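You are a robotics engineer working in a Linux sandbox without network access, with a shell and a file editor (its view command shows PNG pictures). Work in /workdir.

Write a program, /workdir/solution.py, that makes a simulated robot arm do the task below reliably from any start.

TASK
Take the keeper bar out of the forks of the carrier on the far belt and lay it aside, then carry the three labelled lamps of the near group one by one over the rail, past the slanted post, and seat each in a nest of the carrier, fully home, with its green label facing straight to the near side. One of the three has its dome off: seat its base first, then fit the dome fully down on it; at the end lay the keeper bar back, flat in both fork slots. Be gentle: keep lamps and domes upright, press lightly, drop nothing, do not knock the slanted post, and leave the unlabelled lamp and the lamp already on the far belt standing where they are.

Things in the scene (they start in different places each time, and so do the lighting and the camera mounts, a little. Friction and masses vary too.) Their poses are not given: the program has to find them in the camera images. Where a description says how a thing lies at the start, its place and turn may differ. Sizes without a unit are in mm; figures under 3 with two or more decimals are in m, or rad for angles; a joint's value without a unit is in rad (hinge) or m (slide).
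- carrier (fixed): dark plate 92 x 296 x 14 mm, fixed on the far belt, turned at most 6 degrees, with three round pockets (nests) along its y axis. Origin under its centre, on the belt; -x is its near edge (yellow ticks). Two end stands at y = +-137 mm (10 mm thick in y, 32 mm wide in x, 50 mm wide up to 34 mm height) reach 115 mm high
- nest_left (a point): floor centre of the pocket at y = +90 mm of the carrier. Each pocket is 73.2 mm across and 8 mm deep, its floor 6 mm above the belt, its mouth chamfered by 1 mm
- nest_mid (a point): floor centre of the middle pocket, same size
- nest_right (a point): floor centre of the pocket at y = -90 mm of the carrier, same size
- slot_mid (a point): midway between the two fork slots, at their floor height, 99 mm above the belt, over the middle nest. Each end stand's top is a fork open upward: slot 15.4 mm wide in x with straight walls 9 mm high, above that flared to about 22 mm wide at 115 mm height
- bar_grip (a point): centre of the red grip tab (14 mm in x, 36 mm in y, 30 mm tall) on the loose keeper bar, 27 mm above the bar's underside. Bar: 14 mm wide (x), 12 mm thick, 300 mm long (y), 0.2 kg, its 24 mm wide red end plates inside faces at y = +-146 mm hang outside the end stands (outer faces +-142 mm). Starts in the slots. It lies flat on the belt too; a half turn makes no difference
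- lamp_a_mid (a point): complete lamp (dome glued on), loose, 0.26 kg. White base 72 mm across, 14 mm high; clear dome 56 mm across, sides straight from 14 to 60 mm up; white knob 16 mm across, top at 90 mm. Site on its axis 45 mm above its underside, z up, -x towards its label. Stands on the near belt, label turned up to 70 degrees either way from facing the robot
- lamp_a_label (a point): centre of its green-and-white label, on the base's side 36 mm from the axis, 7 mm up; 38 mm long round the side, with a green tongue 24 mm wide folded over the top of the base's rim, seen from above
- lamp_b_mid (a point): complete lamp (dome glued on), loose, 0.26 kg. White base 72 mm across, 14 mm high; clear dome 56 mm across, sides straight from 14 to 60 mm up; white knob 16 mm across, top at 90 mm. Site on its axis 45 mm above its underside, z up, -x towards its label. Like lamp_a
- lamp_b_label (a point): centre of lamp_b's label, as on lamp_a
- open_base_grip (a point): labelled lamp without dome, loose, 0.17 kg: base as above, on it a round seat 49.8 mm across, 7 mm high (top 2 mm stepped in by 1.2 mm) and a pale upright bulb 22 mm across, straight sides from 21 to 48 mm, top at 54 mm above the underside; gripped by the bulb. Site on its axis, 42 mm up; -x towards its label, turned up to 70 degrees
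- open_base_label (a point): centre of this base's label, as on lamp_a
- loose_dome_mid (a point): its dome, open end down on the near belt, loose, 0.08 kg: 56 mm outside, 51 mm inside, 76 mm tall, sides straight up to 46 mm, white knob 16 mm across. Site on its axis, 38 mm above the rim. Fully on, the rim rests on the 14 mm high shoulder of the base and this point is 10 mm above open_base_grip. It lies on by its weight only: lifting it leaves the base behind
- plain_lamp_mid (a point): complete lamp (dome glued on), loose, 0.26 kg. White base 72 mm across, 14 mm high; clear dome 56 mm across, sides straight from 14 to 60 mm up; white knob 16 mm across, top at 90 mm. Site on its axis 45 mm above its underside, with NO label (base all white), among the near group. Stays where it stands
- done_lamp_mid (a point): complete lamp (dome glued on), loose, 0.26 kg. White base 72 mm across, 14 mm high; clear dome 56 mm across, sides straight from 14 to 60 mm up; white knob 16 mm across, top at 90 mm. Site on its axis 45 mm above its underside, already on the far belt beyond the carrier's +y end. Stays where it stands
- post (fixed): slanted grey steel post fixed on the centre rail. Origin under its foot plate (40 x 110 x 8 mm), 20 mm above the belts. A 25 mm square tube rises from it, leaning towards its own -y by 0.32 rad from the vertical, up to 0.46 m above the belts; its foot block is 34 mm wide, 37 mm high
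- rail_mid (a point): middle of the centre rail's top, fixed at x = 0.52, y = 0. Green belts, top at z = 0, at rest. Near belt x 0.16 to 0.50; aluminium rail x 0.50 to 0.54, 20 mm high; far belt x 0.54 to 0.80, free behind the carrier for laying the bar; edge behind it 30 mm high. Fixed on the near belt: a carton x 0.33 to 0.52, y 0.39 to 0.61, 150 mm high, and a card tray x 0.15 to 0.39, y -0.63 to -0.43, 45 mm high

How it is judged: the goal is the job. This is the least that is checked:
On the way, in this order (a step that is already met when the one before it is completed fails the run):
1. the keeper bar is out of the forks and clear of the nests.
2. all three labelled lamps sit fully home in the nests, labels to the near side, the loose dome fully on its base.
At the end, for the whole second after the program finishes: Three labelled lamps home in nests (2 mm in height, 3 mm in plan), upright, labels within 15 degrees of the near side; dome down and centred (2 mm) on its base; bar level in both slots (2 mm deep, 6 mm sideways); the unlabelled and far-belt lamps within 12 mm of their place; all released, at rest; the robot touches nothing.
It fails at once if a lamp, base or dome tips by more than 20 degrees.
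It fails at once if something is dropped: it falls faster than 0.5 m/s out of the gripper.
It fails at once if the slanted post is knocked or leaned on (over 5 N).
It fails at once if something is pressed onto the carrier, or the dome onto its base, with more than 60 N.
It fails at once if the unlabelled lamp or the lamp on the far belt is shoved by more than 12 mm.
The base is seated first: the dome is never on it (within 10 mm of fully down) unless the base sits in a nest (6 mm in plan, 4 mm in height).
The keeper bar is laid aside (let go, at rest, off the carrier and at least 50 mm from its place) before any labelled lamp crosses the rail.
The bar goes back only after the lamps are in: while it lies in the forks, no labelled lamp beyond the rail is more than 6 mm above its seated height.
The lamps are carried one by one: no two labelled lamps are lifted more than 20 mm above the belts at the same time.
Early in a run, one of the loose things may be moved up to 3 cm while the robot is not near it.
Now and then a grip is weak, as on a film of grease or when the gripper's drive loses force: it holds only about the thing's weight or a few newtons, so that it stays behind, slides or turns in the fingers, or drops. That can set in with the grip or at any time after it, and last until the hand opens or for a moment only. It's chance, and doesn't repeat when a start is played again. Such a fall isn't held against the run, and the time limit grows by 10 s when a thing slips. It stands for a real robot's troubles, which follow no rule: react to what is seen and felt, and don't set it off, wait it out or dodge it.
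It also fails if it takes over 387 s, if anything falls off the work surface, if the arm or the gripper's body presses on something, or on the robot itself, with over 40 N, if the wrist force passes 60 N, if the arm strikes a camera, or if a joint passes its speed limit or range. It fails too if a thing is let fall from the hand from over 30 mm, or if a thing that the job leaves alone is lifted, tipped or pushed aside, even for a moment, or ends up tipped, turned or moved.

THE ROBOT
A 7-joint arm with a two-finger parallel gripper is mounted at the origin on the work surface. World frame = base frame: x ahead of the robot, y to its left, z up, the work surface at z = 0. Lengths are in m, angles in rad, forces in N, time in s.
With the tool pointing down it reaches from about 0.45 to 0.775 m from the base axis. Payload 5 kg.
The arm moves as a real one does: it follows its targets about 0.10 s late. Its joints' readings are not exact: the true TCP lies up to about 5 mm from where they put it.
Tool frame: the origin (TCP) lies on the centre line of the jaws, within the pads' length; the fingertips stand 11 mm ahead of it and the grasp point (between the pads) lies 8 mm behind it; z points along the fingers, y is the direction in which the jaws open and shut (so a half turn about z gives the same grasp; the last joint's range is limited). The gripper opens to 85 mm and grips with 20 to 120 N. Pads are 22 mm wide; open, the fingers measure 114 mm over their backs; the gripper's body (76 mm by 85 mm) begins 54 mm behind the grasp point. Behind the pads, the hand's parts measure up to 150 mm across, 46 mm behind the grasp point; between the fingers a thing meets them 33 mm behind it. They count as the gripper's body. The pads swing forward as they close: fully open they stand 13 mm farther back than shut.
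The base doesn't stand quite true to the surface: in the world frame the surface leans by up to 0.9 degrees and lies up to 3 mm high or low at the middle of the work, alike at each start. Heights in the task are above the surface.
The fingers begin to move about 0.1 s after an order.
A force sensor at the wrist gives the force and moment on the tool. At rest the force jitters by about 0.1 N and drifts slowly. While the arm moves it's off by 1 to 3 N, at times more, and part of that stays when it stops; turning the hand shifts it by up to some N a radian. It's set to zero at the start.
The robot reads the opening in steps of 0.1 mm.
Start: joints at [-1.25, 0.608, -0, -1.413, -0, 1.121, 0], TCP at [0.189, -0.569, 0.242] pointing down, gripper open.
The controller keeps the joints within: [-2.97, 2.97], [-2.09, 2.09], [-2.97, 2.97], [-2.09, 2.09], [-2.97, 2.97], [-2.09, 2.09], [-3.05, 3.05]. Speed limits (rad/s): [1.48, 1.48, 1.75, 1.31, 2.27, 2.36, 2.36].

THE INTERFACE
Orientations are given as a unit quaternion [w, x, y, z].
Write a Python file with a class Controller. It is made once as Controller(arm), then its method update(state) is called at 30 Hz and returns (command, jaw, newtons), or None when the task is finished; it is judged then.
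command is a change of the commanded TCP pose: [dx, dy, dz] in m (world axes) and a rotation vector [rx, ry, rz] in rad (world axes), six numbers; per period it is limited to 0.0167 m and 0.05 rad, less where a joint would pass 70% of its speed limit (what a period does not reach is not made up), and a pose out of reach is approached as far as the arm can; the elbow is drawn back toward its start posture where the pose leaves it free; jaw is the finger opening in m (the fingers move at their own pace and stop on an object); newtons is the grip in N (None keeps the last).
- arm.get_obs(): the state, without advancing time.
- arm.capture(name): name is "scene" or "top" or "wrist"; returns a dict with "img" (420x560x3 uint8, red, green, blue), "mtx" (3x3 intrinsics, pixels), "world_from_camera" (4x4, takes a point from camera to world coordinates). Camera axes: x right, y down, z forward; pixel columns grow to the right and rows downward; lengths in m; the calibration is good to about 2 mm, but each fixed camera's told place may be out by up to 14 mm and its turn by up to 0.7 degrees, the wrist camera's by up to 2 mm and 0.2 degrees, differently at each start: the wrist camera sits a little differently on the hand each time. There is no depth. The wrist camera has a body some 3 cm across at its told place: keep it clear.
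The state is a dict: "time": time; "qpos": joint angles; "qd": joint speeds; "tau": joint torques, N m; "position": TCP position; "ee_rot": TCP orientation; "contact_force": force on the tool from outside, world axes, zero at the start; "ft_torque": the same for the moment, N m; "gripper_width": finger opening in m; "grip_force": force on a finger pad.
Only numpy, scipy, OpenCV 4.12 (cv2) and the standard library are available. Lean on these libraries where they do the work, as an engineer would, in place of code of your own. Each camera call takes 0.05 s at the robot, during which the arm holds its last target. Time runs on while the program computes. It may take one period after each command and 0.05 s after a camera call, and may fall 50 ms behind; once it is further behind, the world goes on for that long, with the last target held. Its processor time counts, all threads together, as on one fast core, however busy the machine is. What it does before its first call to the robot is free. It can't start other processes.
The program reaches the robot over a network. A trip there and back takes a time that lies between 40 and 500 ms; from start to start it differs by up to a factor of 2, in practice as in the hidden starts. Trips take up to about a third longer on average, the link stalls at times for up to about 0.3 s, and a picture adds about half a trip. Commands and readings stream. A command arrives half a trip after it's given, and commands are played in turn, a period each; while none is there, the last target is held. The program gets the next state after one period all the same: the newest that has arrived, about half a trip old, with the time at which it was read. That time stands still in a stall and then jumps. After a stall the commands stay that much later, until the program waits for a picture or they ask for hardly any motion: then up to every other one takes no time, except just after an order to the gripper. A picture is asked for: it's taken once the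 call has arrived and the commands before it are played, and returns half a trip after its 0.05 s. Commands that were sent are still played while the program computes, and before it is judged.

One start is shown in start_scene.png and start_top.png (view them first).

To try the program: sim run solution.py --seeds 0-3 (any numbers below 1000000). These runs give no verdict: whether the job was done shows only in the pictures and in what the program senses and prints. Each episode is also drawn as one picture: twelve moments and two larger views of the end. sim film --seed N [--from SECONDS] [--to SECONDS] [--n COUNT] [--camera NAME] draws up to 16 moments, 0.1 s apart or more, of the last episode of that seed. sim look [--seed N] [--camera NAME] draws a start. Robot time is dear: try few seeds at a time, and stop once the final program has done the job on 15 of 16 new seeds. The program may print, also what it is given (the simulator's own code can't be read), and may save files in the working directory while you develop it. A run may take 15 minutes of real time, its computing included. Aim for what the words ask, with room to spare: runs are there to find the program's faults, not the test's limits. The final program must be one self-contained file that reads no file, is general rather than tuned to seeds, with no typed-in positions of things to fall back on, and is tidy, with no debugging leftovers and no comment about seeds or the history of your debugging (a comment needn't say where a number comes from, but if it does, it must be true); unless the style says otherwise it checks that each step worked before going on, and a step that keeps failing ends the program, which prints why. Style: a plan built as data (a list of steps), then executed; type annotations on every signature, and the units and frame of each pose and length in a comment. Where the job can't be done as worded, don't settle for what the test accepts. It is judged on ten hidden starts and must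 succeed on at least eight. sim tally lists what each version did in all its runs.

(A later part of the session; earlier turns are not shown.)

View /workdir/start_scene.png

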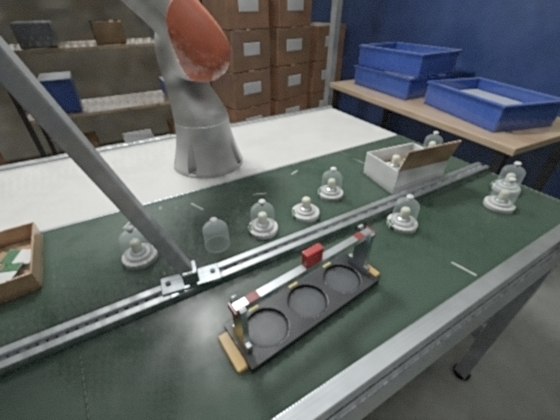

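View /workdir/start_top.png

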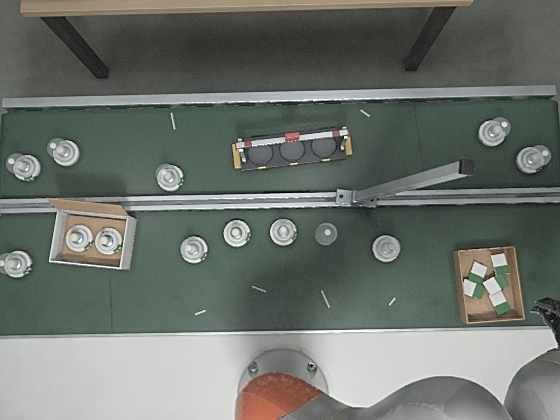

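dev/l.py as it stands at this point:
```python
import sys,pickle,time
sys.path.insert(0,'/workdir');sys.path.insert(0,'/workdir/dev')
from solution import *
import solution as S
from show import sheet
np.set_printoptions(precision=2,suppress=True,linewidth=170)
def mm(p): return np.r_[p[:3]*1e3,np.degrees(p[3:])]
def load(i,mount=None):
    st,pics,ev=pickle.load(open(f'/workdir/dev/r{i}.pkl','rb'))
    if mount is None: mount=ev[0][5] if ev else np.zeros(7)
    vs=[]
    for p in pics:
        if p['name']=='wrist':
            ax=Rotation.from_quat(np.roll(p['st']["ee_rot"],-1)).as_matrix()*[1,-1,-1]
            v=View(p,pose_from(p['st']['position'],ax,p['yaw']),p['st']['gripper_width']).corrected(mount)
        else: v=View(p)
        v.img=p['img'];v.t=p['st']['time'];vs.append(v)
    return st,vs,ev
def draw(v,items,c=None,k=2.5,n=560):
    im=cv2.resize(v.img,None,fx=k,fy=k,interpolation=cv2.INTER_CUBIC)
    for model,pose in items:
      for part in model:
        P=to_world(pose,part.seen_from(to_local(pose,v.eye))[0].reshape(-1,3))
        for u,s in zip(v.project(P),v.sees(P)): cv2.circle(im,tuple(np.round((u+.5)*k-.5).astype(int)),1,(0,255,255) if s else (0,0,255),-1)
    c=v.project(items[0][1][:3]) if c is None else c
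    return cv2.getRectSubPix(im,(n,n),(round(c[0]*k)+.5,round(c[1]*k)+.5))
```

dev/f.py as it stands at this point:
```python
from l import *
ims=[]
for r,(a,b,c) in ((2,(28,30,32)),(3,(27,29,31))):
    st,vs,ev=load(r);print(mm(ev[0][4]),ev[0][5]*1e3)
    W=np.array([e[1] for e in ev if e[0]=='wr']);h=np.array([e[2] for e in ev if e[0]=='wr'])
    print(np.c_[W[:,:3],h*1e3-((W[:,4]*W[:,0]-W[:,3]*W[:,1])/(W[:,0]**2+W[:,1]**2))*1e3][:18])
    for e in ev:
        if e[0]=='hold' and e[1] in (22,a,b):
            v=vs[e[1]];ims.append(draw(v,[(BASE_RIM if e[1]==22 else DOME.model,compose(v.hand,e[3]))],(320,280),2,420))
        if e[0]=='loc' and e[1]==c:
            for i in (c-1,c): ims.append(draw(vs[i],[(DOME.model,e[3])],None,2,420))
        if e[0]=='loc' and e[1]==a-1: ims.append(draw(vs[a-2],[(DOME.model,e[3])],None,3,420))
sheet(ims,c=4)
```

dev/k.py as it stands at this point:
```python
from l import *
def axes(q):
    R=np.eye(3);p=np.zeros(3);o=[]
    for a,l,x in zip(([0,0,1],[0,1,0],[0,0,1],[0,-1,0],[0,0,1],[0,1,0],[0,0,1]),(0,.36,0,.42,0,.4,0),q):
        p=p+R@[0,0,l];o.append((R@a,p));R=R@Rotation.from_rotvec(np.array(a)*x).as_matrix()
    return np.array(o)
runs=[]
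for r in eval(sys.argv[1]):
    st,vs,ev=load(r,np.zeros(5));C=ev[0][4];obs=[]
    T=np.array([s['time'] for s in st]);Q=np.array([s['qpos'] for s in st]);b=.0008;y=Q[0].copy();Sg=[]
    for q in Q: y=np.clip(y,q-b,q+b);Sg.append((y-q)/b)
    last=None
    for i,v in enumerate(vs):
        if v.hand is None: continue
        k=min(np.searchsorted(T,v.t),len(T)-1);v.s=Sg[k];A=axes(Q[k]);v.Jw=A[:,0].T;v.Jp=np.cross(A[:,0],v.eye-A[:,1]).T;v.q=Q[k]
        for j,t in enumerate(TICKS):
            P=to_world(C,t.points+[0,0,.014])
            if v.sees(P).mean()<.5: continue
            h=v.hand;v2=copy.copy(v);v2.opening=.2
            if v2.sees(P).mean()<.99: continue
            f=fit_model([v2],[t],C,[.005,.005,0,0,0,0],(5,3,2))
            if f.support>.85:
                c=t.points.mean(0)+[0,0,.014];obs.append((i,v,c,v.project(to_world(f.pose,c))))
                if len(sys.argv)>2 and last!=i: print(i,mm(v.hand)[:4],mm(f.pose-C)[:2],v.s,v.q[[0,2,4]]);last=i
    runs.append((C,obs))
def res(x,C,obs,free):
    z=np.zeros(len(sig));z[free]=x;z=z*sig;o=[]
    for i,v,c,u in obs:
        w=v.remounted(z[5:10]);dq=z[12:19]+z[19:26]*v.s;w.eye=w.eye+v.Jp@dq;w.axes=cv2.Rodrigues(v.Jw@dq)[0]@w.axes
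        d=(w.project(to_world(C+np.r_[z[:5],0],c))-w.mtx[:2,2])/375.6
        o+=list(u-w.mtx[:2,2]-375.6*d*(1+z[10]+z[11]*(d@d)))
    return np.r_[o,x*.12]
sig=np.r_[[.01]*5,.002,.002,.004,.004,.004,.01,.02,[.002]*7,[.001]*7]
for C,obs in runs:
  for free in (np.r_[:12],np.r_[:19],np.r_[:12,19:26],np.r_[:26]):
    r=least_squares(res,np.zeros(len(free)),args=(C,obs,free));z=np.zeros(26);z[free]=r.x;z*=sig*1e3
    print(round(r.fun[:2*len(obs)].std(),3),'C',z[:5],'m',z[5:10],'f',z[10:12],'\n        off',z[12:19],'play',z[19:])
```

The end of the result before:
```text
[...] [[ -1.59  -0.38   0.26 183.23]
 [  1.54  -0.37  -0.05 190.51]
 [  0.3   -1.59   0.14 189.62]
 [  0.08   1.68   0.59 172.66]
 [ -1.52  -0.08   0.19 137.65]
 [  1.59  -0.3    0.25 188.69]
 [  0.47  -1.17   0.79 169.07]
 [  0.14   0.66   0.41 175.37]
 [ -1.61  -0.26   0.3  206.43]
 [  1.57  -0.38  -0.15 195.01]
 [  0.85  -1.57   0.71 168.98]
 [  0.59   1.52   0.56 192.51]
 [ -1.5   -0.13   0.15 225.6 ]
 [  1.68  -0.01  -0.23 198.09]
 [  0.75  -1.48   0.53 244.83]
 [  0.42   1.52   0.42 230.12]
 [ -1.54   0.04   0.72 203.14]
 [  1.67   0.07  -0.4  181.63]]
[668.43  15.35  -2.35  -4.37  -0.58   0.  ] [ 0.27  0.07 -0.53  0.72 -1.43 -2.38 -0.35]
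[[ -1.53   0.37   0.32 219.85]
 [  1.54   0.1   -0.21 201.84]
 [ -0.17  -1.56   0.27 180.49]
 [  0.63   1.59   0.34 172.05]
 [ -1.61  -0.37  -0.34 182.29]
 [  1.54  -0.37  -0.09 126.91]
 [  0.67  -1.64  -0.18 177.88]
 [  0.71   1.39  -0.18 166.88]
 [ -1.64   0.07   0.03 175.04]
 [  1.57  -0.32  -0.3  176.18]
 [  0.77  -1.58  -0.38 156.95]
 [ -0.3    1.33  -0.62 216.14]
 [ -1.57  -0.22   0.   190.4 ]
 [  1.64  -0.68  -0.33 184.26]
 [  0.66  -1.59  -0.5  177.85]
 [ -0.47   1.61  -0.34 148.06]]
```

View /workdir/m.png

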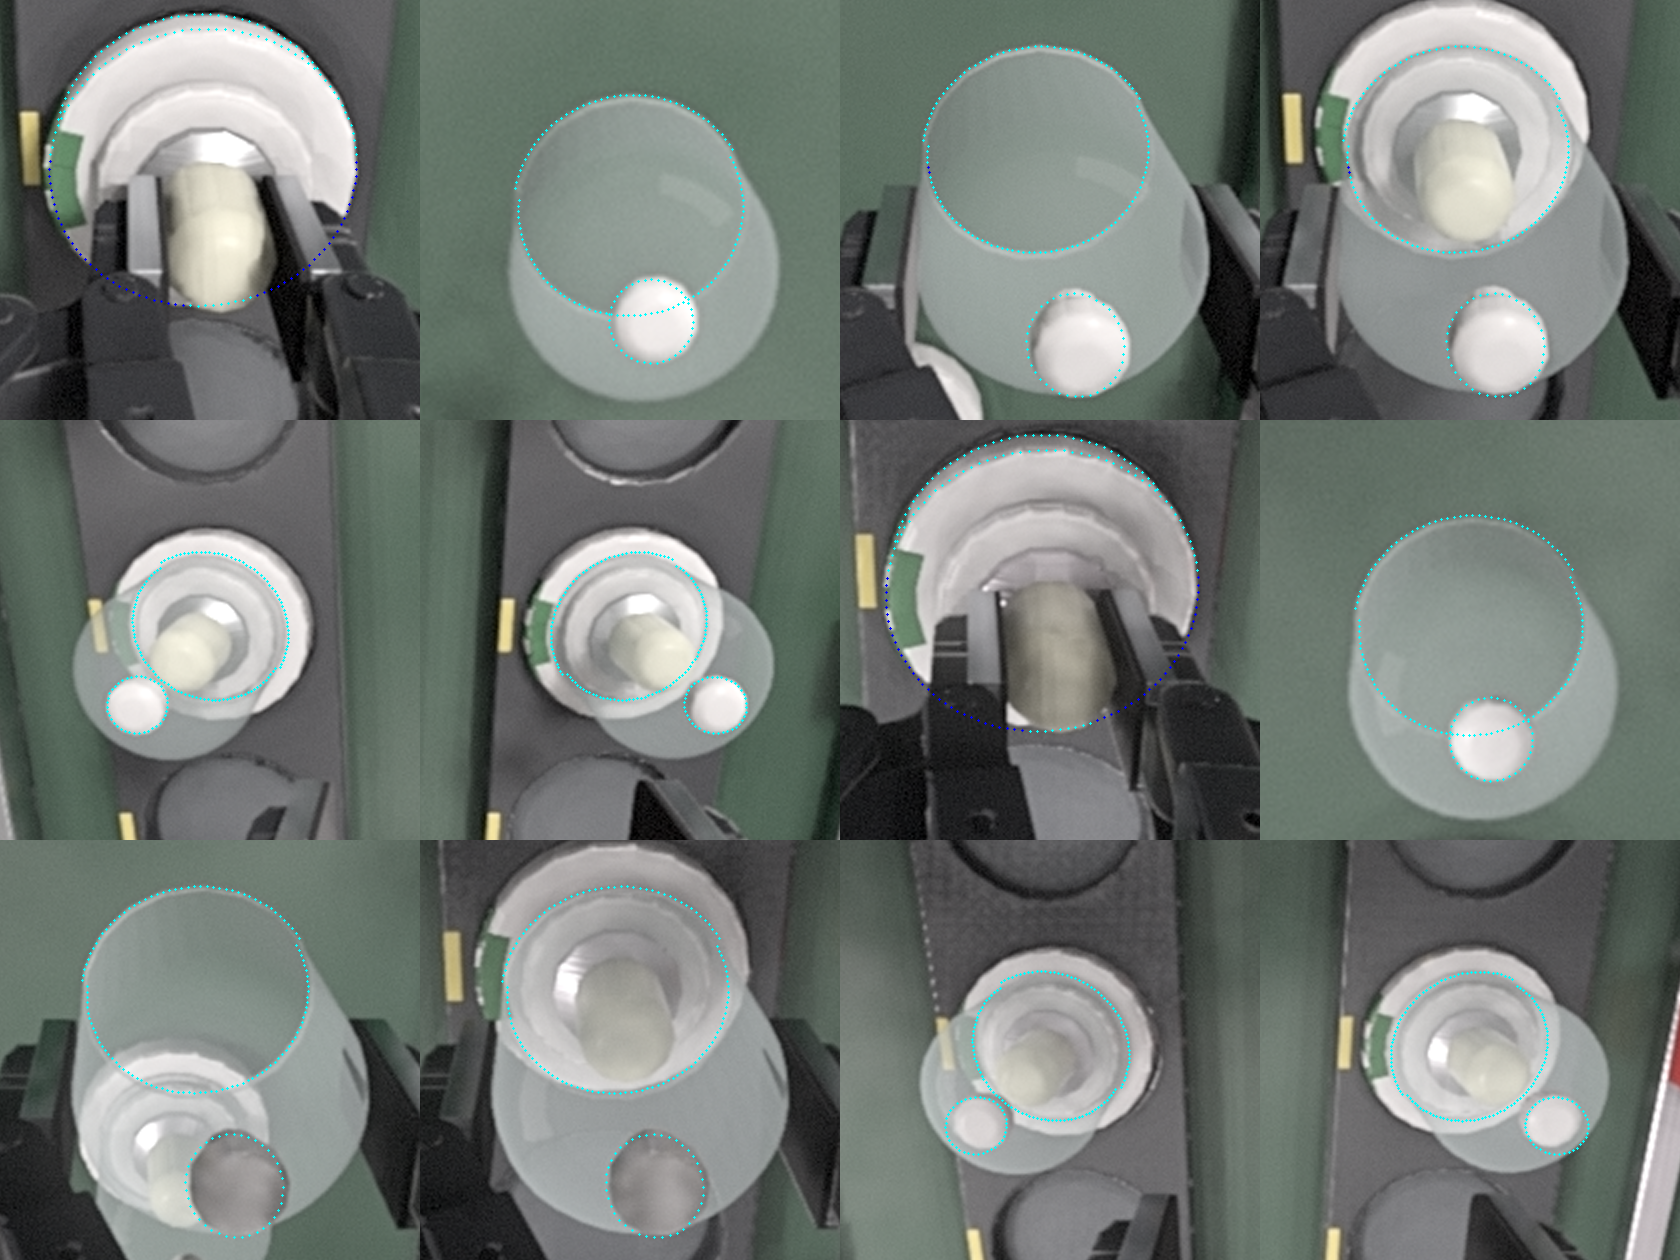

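```bash
cd /workdir; cat > dev/f.py <<'E'
from l import *
for r,(a,c) in ((2,(28,32)),(3,(27,31))):
    st,vs,ev=load(r);C=ev[0][4];pics=pickle.load(open(f'dev/r{r}.pkl','rb'))[1]
    for i in (c-1,c):
        v=vs[i];p=pics[i]
        f=fit_model([v],TICKS,C,[.005,.005,0,0,0,0]);print(i,mm(v.hand),(p['target'][:3]-v.hand[:3])*1e3,to_local(v.hand,v.eye)*1e3,'ticks',mm(f.pose-C)[:2],f.support)
        f=fit_model([v],[DOME_KNOB],shifted(C,.02*UP),[.005,.005,0,0,0,0]);print('   knob',to_local(C,f.pose[:3])*1e3,f.support)
    f=fit_model(vs[c-1:c+1],BASE_RIM,shifted(C,.006*UP),[.005,.005,.01,0,0,0]);print('   base',to_local(C,f.pose[:3])*1e3,f.support)
for r in range(4):
    st,vs,ev=load(r,np.zeros(7));C=ev[0][4]
    for k in (1,3):
      S.CALIBRATION_SPREAD=np.array([0.0015, 0.0015, 0.0015, 0.0015, 0.003, 0.008, 0.008])*k
      for n in (6,12):
        f=fit_model(vs[1:n], TICKS, C, [0.01, 0.01, 0.005, 0.03, 0.01, 0],(10, 6, 4, 2), calibrate=True);print(r,k,n,mm(f.pose),f.calibration*1e3,f.support)
E
python3 dev/f.py; sed -i 's/np.zeros(5)/np.zeros(7)/; s/v.remounted(z\[5:10\])/v.corrected(np.r_[z[5:10],0,0])/' dev/k.py dev/k2.py; python3 dev/k.py 2,3 | grep -A1 '^0'
```

```text
31 [725.82 -32.83 151.88  91.48   0.    -0.  ] [ 0.02 -0.02  0.  ] [ 80.91  17.28 131.42] ticks [ 0.82 -1.15] 1.0
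   knob [ 1.22 -1.29 19.99] 0.875
32 [545.87 -37.47 151.89  91.47   0.    -0.  ] [ 0.02 -0.01 -0.  ] [ 80.92  17.24 131.44] ticks [ 0.34 -0.68] 1.0
   knob [ 1.35 -0.71 19.99] 0.7
   base [ 0.61 -1.4   4.82] 0.8333333333333334
30 [768.4    7.96 151.79  85.62  -0.    -0.  ] [ 0.02  0.02 -0.  ] [ 81.08  16.83 131.43] ticks [ 0.69 -1.2 ] 0.9666666666666667
   knob [-1.06 -2.84 19.97] 0.55
31 [588.91  21.68 151.77  85.62  -0.     0.  ] [0.03 0.02 0.02] [ 81.09  16.79 131.46] ticks [ 0.21 -0.45] 0.9555555555555556
   knob [ 0.69 -0.39 20.  ] 0.675
   base [ 0.51 -0.76  4.43] 0.8
0 1 6 [625.37 -36.14   0.63   1.46  -0.44   0.  ] [ 0.18  0.39 -1.19  0.46  0.33 -1.99  0.16] 1.0
0 1 12 [625.34 -37.19  -0.26   1.33  -0.62   0.  ] [-0.11  0.3  -0.99 -0.46 -0.02 -2.66  0.85] 0.980246913580247
0 3 6 [625.43 -36.18   0.78   1.45  -0.46   0.  ] [ 0.32  0.5  -1.63  0.95 -0.07 -0.65 -0.53] 1.0
0 3 12 [625.33 -37.21  -0.27   1.34  -0.65   0.  ] [-0.11  0.34 -0.96 -0.55  0.65 -1.79 -0.23] 0.980246913580247
1 1 6 [668.42  15.17  -2.41  -4.33  -0.64   0.  ] [ 0.18  0.14 -0.6   0.47 -0.88 -2.4  -0.09] 0.9933333333333333
1 1 12 [668.21  14.25  -3.49  -4.42  -0.75   0.  ] [-0.05  0.18 -0.75 -0.15 -0.87 -2.62  0.99] 0.9938271604938271
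1 3 6 [668.45  15.03  -2.23  -4.4   -0.64   0.  ] [ 0.43  0.06 -0.38  1.32 -0.98 -1.48 -0.56] 0.9955555555555555
1 3 12 [668.2   14.21  -3.52  -4.44  -0.74   0.  ] [-0.16  0.18 -0.64 -0.59 -0.15 -1.3   0.66] 0.9925925925925926
2 1 6 [625.36 -36.01   0.6    1.47  -0.48   0.  ] [ 0.16  0.44 -1.15  0.38  0.62 -0.94  0.31] 0.9933333333333333
2 1 12 [625.34 -37.34  -0.04   1.33  -0.86   0.  ] [ 0.13  0.33 -1.12  0.34 -0.35 -3.76  0.98] 0.9933333333333333
2 3 6 [625.46 -36.26   0.81   1.43  -0.53   0.  ] [ 0.33  0.52 -1.73  1.   -0.32  0.28 -0.85] 0.9911111111111112
2 3 12 [625.27 -37.26  -0.     1.32  -0.86   0.  ] [ 0.13  0.29 -0.85  0.29  0.17 -0.86  0.14] 0.9906666666666667
3 1 6 [668.34  15.13  -2.37  -4.35  -0.69   0.  ] [ 0.19  0.03 -0.38  0.54 -1.05 -2.72 -0.  ] 1.0
3 1 12 [668.27  14.62  -3.31  -4.45  -0.84   0.  ] [-0.1   0.06 -0.5  -0.42 -1.35 -1.72  0.58] 0.9960212201591512
3 3 6 [668.52  15.13  -2.17  -4.44  -0.67   0.  ] [ 0.53  0.1  -0.54  1.55 -1.07 -0.27 -1.59] 1.0
3 3 12 [668.16  14.42  -3.41  -4.44  -0.86   0.  ] [-0.33  0.22 -0.68 -1.13  0.15 -2.59  0.55] 0.9946949602122016
0.305 C [ 0.64  0.16  0.27 -2.01  1.81] m [ 1.78 -0.27  0.9   3.52 -1.22] f [-0.31 -6.55] 
        off [0. 0. 0. 0. 0. 0. 0.] play [0. 0. 0. 0. 0. 0. 0.]
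0.142 C [ 0.3  -2.85  1.01 -5.68 -0.11] m [ 0.58  0.42 -2.15 -0.48 -3.23] f [-1.33 -1.96] 
        off [ 0.4  -1.08 -2.35  1.56 -4.07  3.44  1.58] play [0. 0. 0. 0. 0. 0. 0.]
0.247 C [ 0.59  0.04  0.06 -2.47  1.61] m [ 1.63 -0.31  1.08  3.06 -1.46] f [-0.45 -3.51] 
        off [0. 0. 0. 0. 0. 0. 0.] play [ 0.23 -0.19 -0.06 -0.07  0.21 -0.12  0.46]
0.125 C [ 0.59 -2.98  0.95 -5.84  0.07] m [ 0.71  0.27 -1.47 -0.15 -2.69] f [-0.75 -2.65] 
        off [ 0.32 -1.09 -2.55  1.63 -3.92  2.89  1.76] play [ 0.11  0.01  0.03  0.03 -0.02  0.09  0.41]
0.203 C [ 0.33  0.71 -0.47 -1.23  3.47] m [ 2.58 -0.09 -0.33  4.99 -3.67] f [  3.24 -15.34] 
        off [0. 0. 0. 0. 0. 0. 0.] play [0. 0. 0. 0. 0. 0. 0.]
0.094 C [-0.27 -2.69  0.04 -3.86  1.77] m [ 0.93  0.31 -1.95  0.69 -5.05] f [ 0.29 -6.45] 
        off [ 0.31  0.24 -2.79  1.45 -3.41  3.22  0.65] play [0. 0. 0. 0. 0. 0. 0.]
0.147 C [ 0.34  0.7  -0.44  0.02  2.85] m [ 2.6   0.02 -0.27  5.1  -2.24] f [  3.19 -13.84] 
        off [0. 0. 0. 0. 0. 0. 0.] play [ 0.25 -0.12  0.03 -0.11  0.18 -0.2   0.72]
0.086 C [-0.18 -2.42 -0.06 -3.19  1.61] m [ 1.21  0.23 -1.44  1.5  -4.28] f [ 0.7  -7.36] 
        off [ 0.26  0.31 -2.65  1.21 -3.09  2.62  0.61] play [ 0.1  -0.04 -0.    0.01 -0.05  0.02  0.01]
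```

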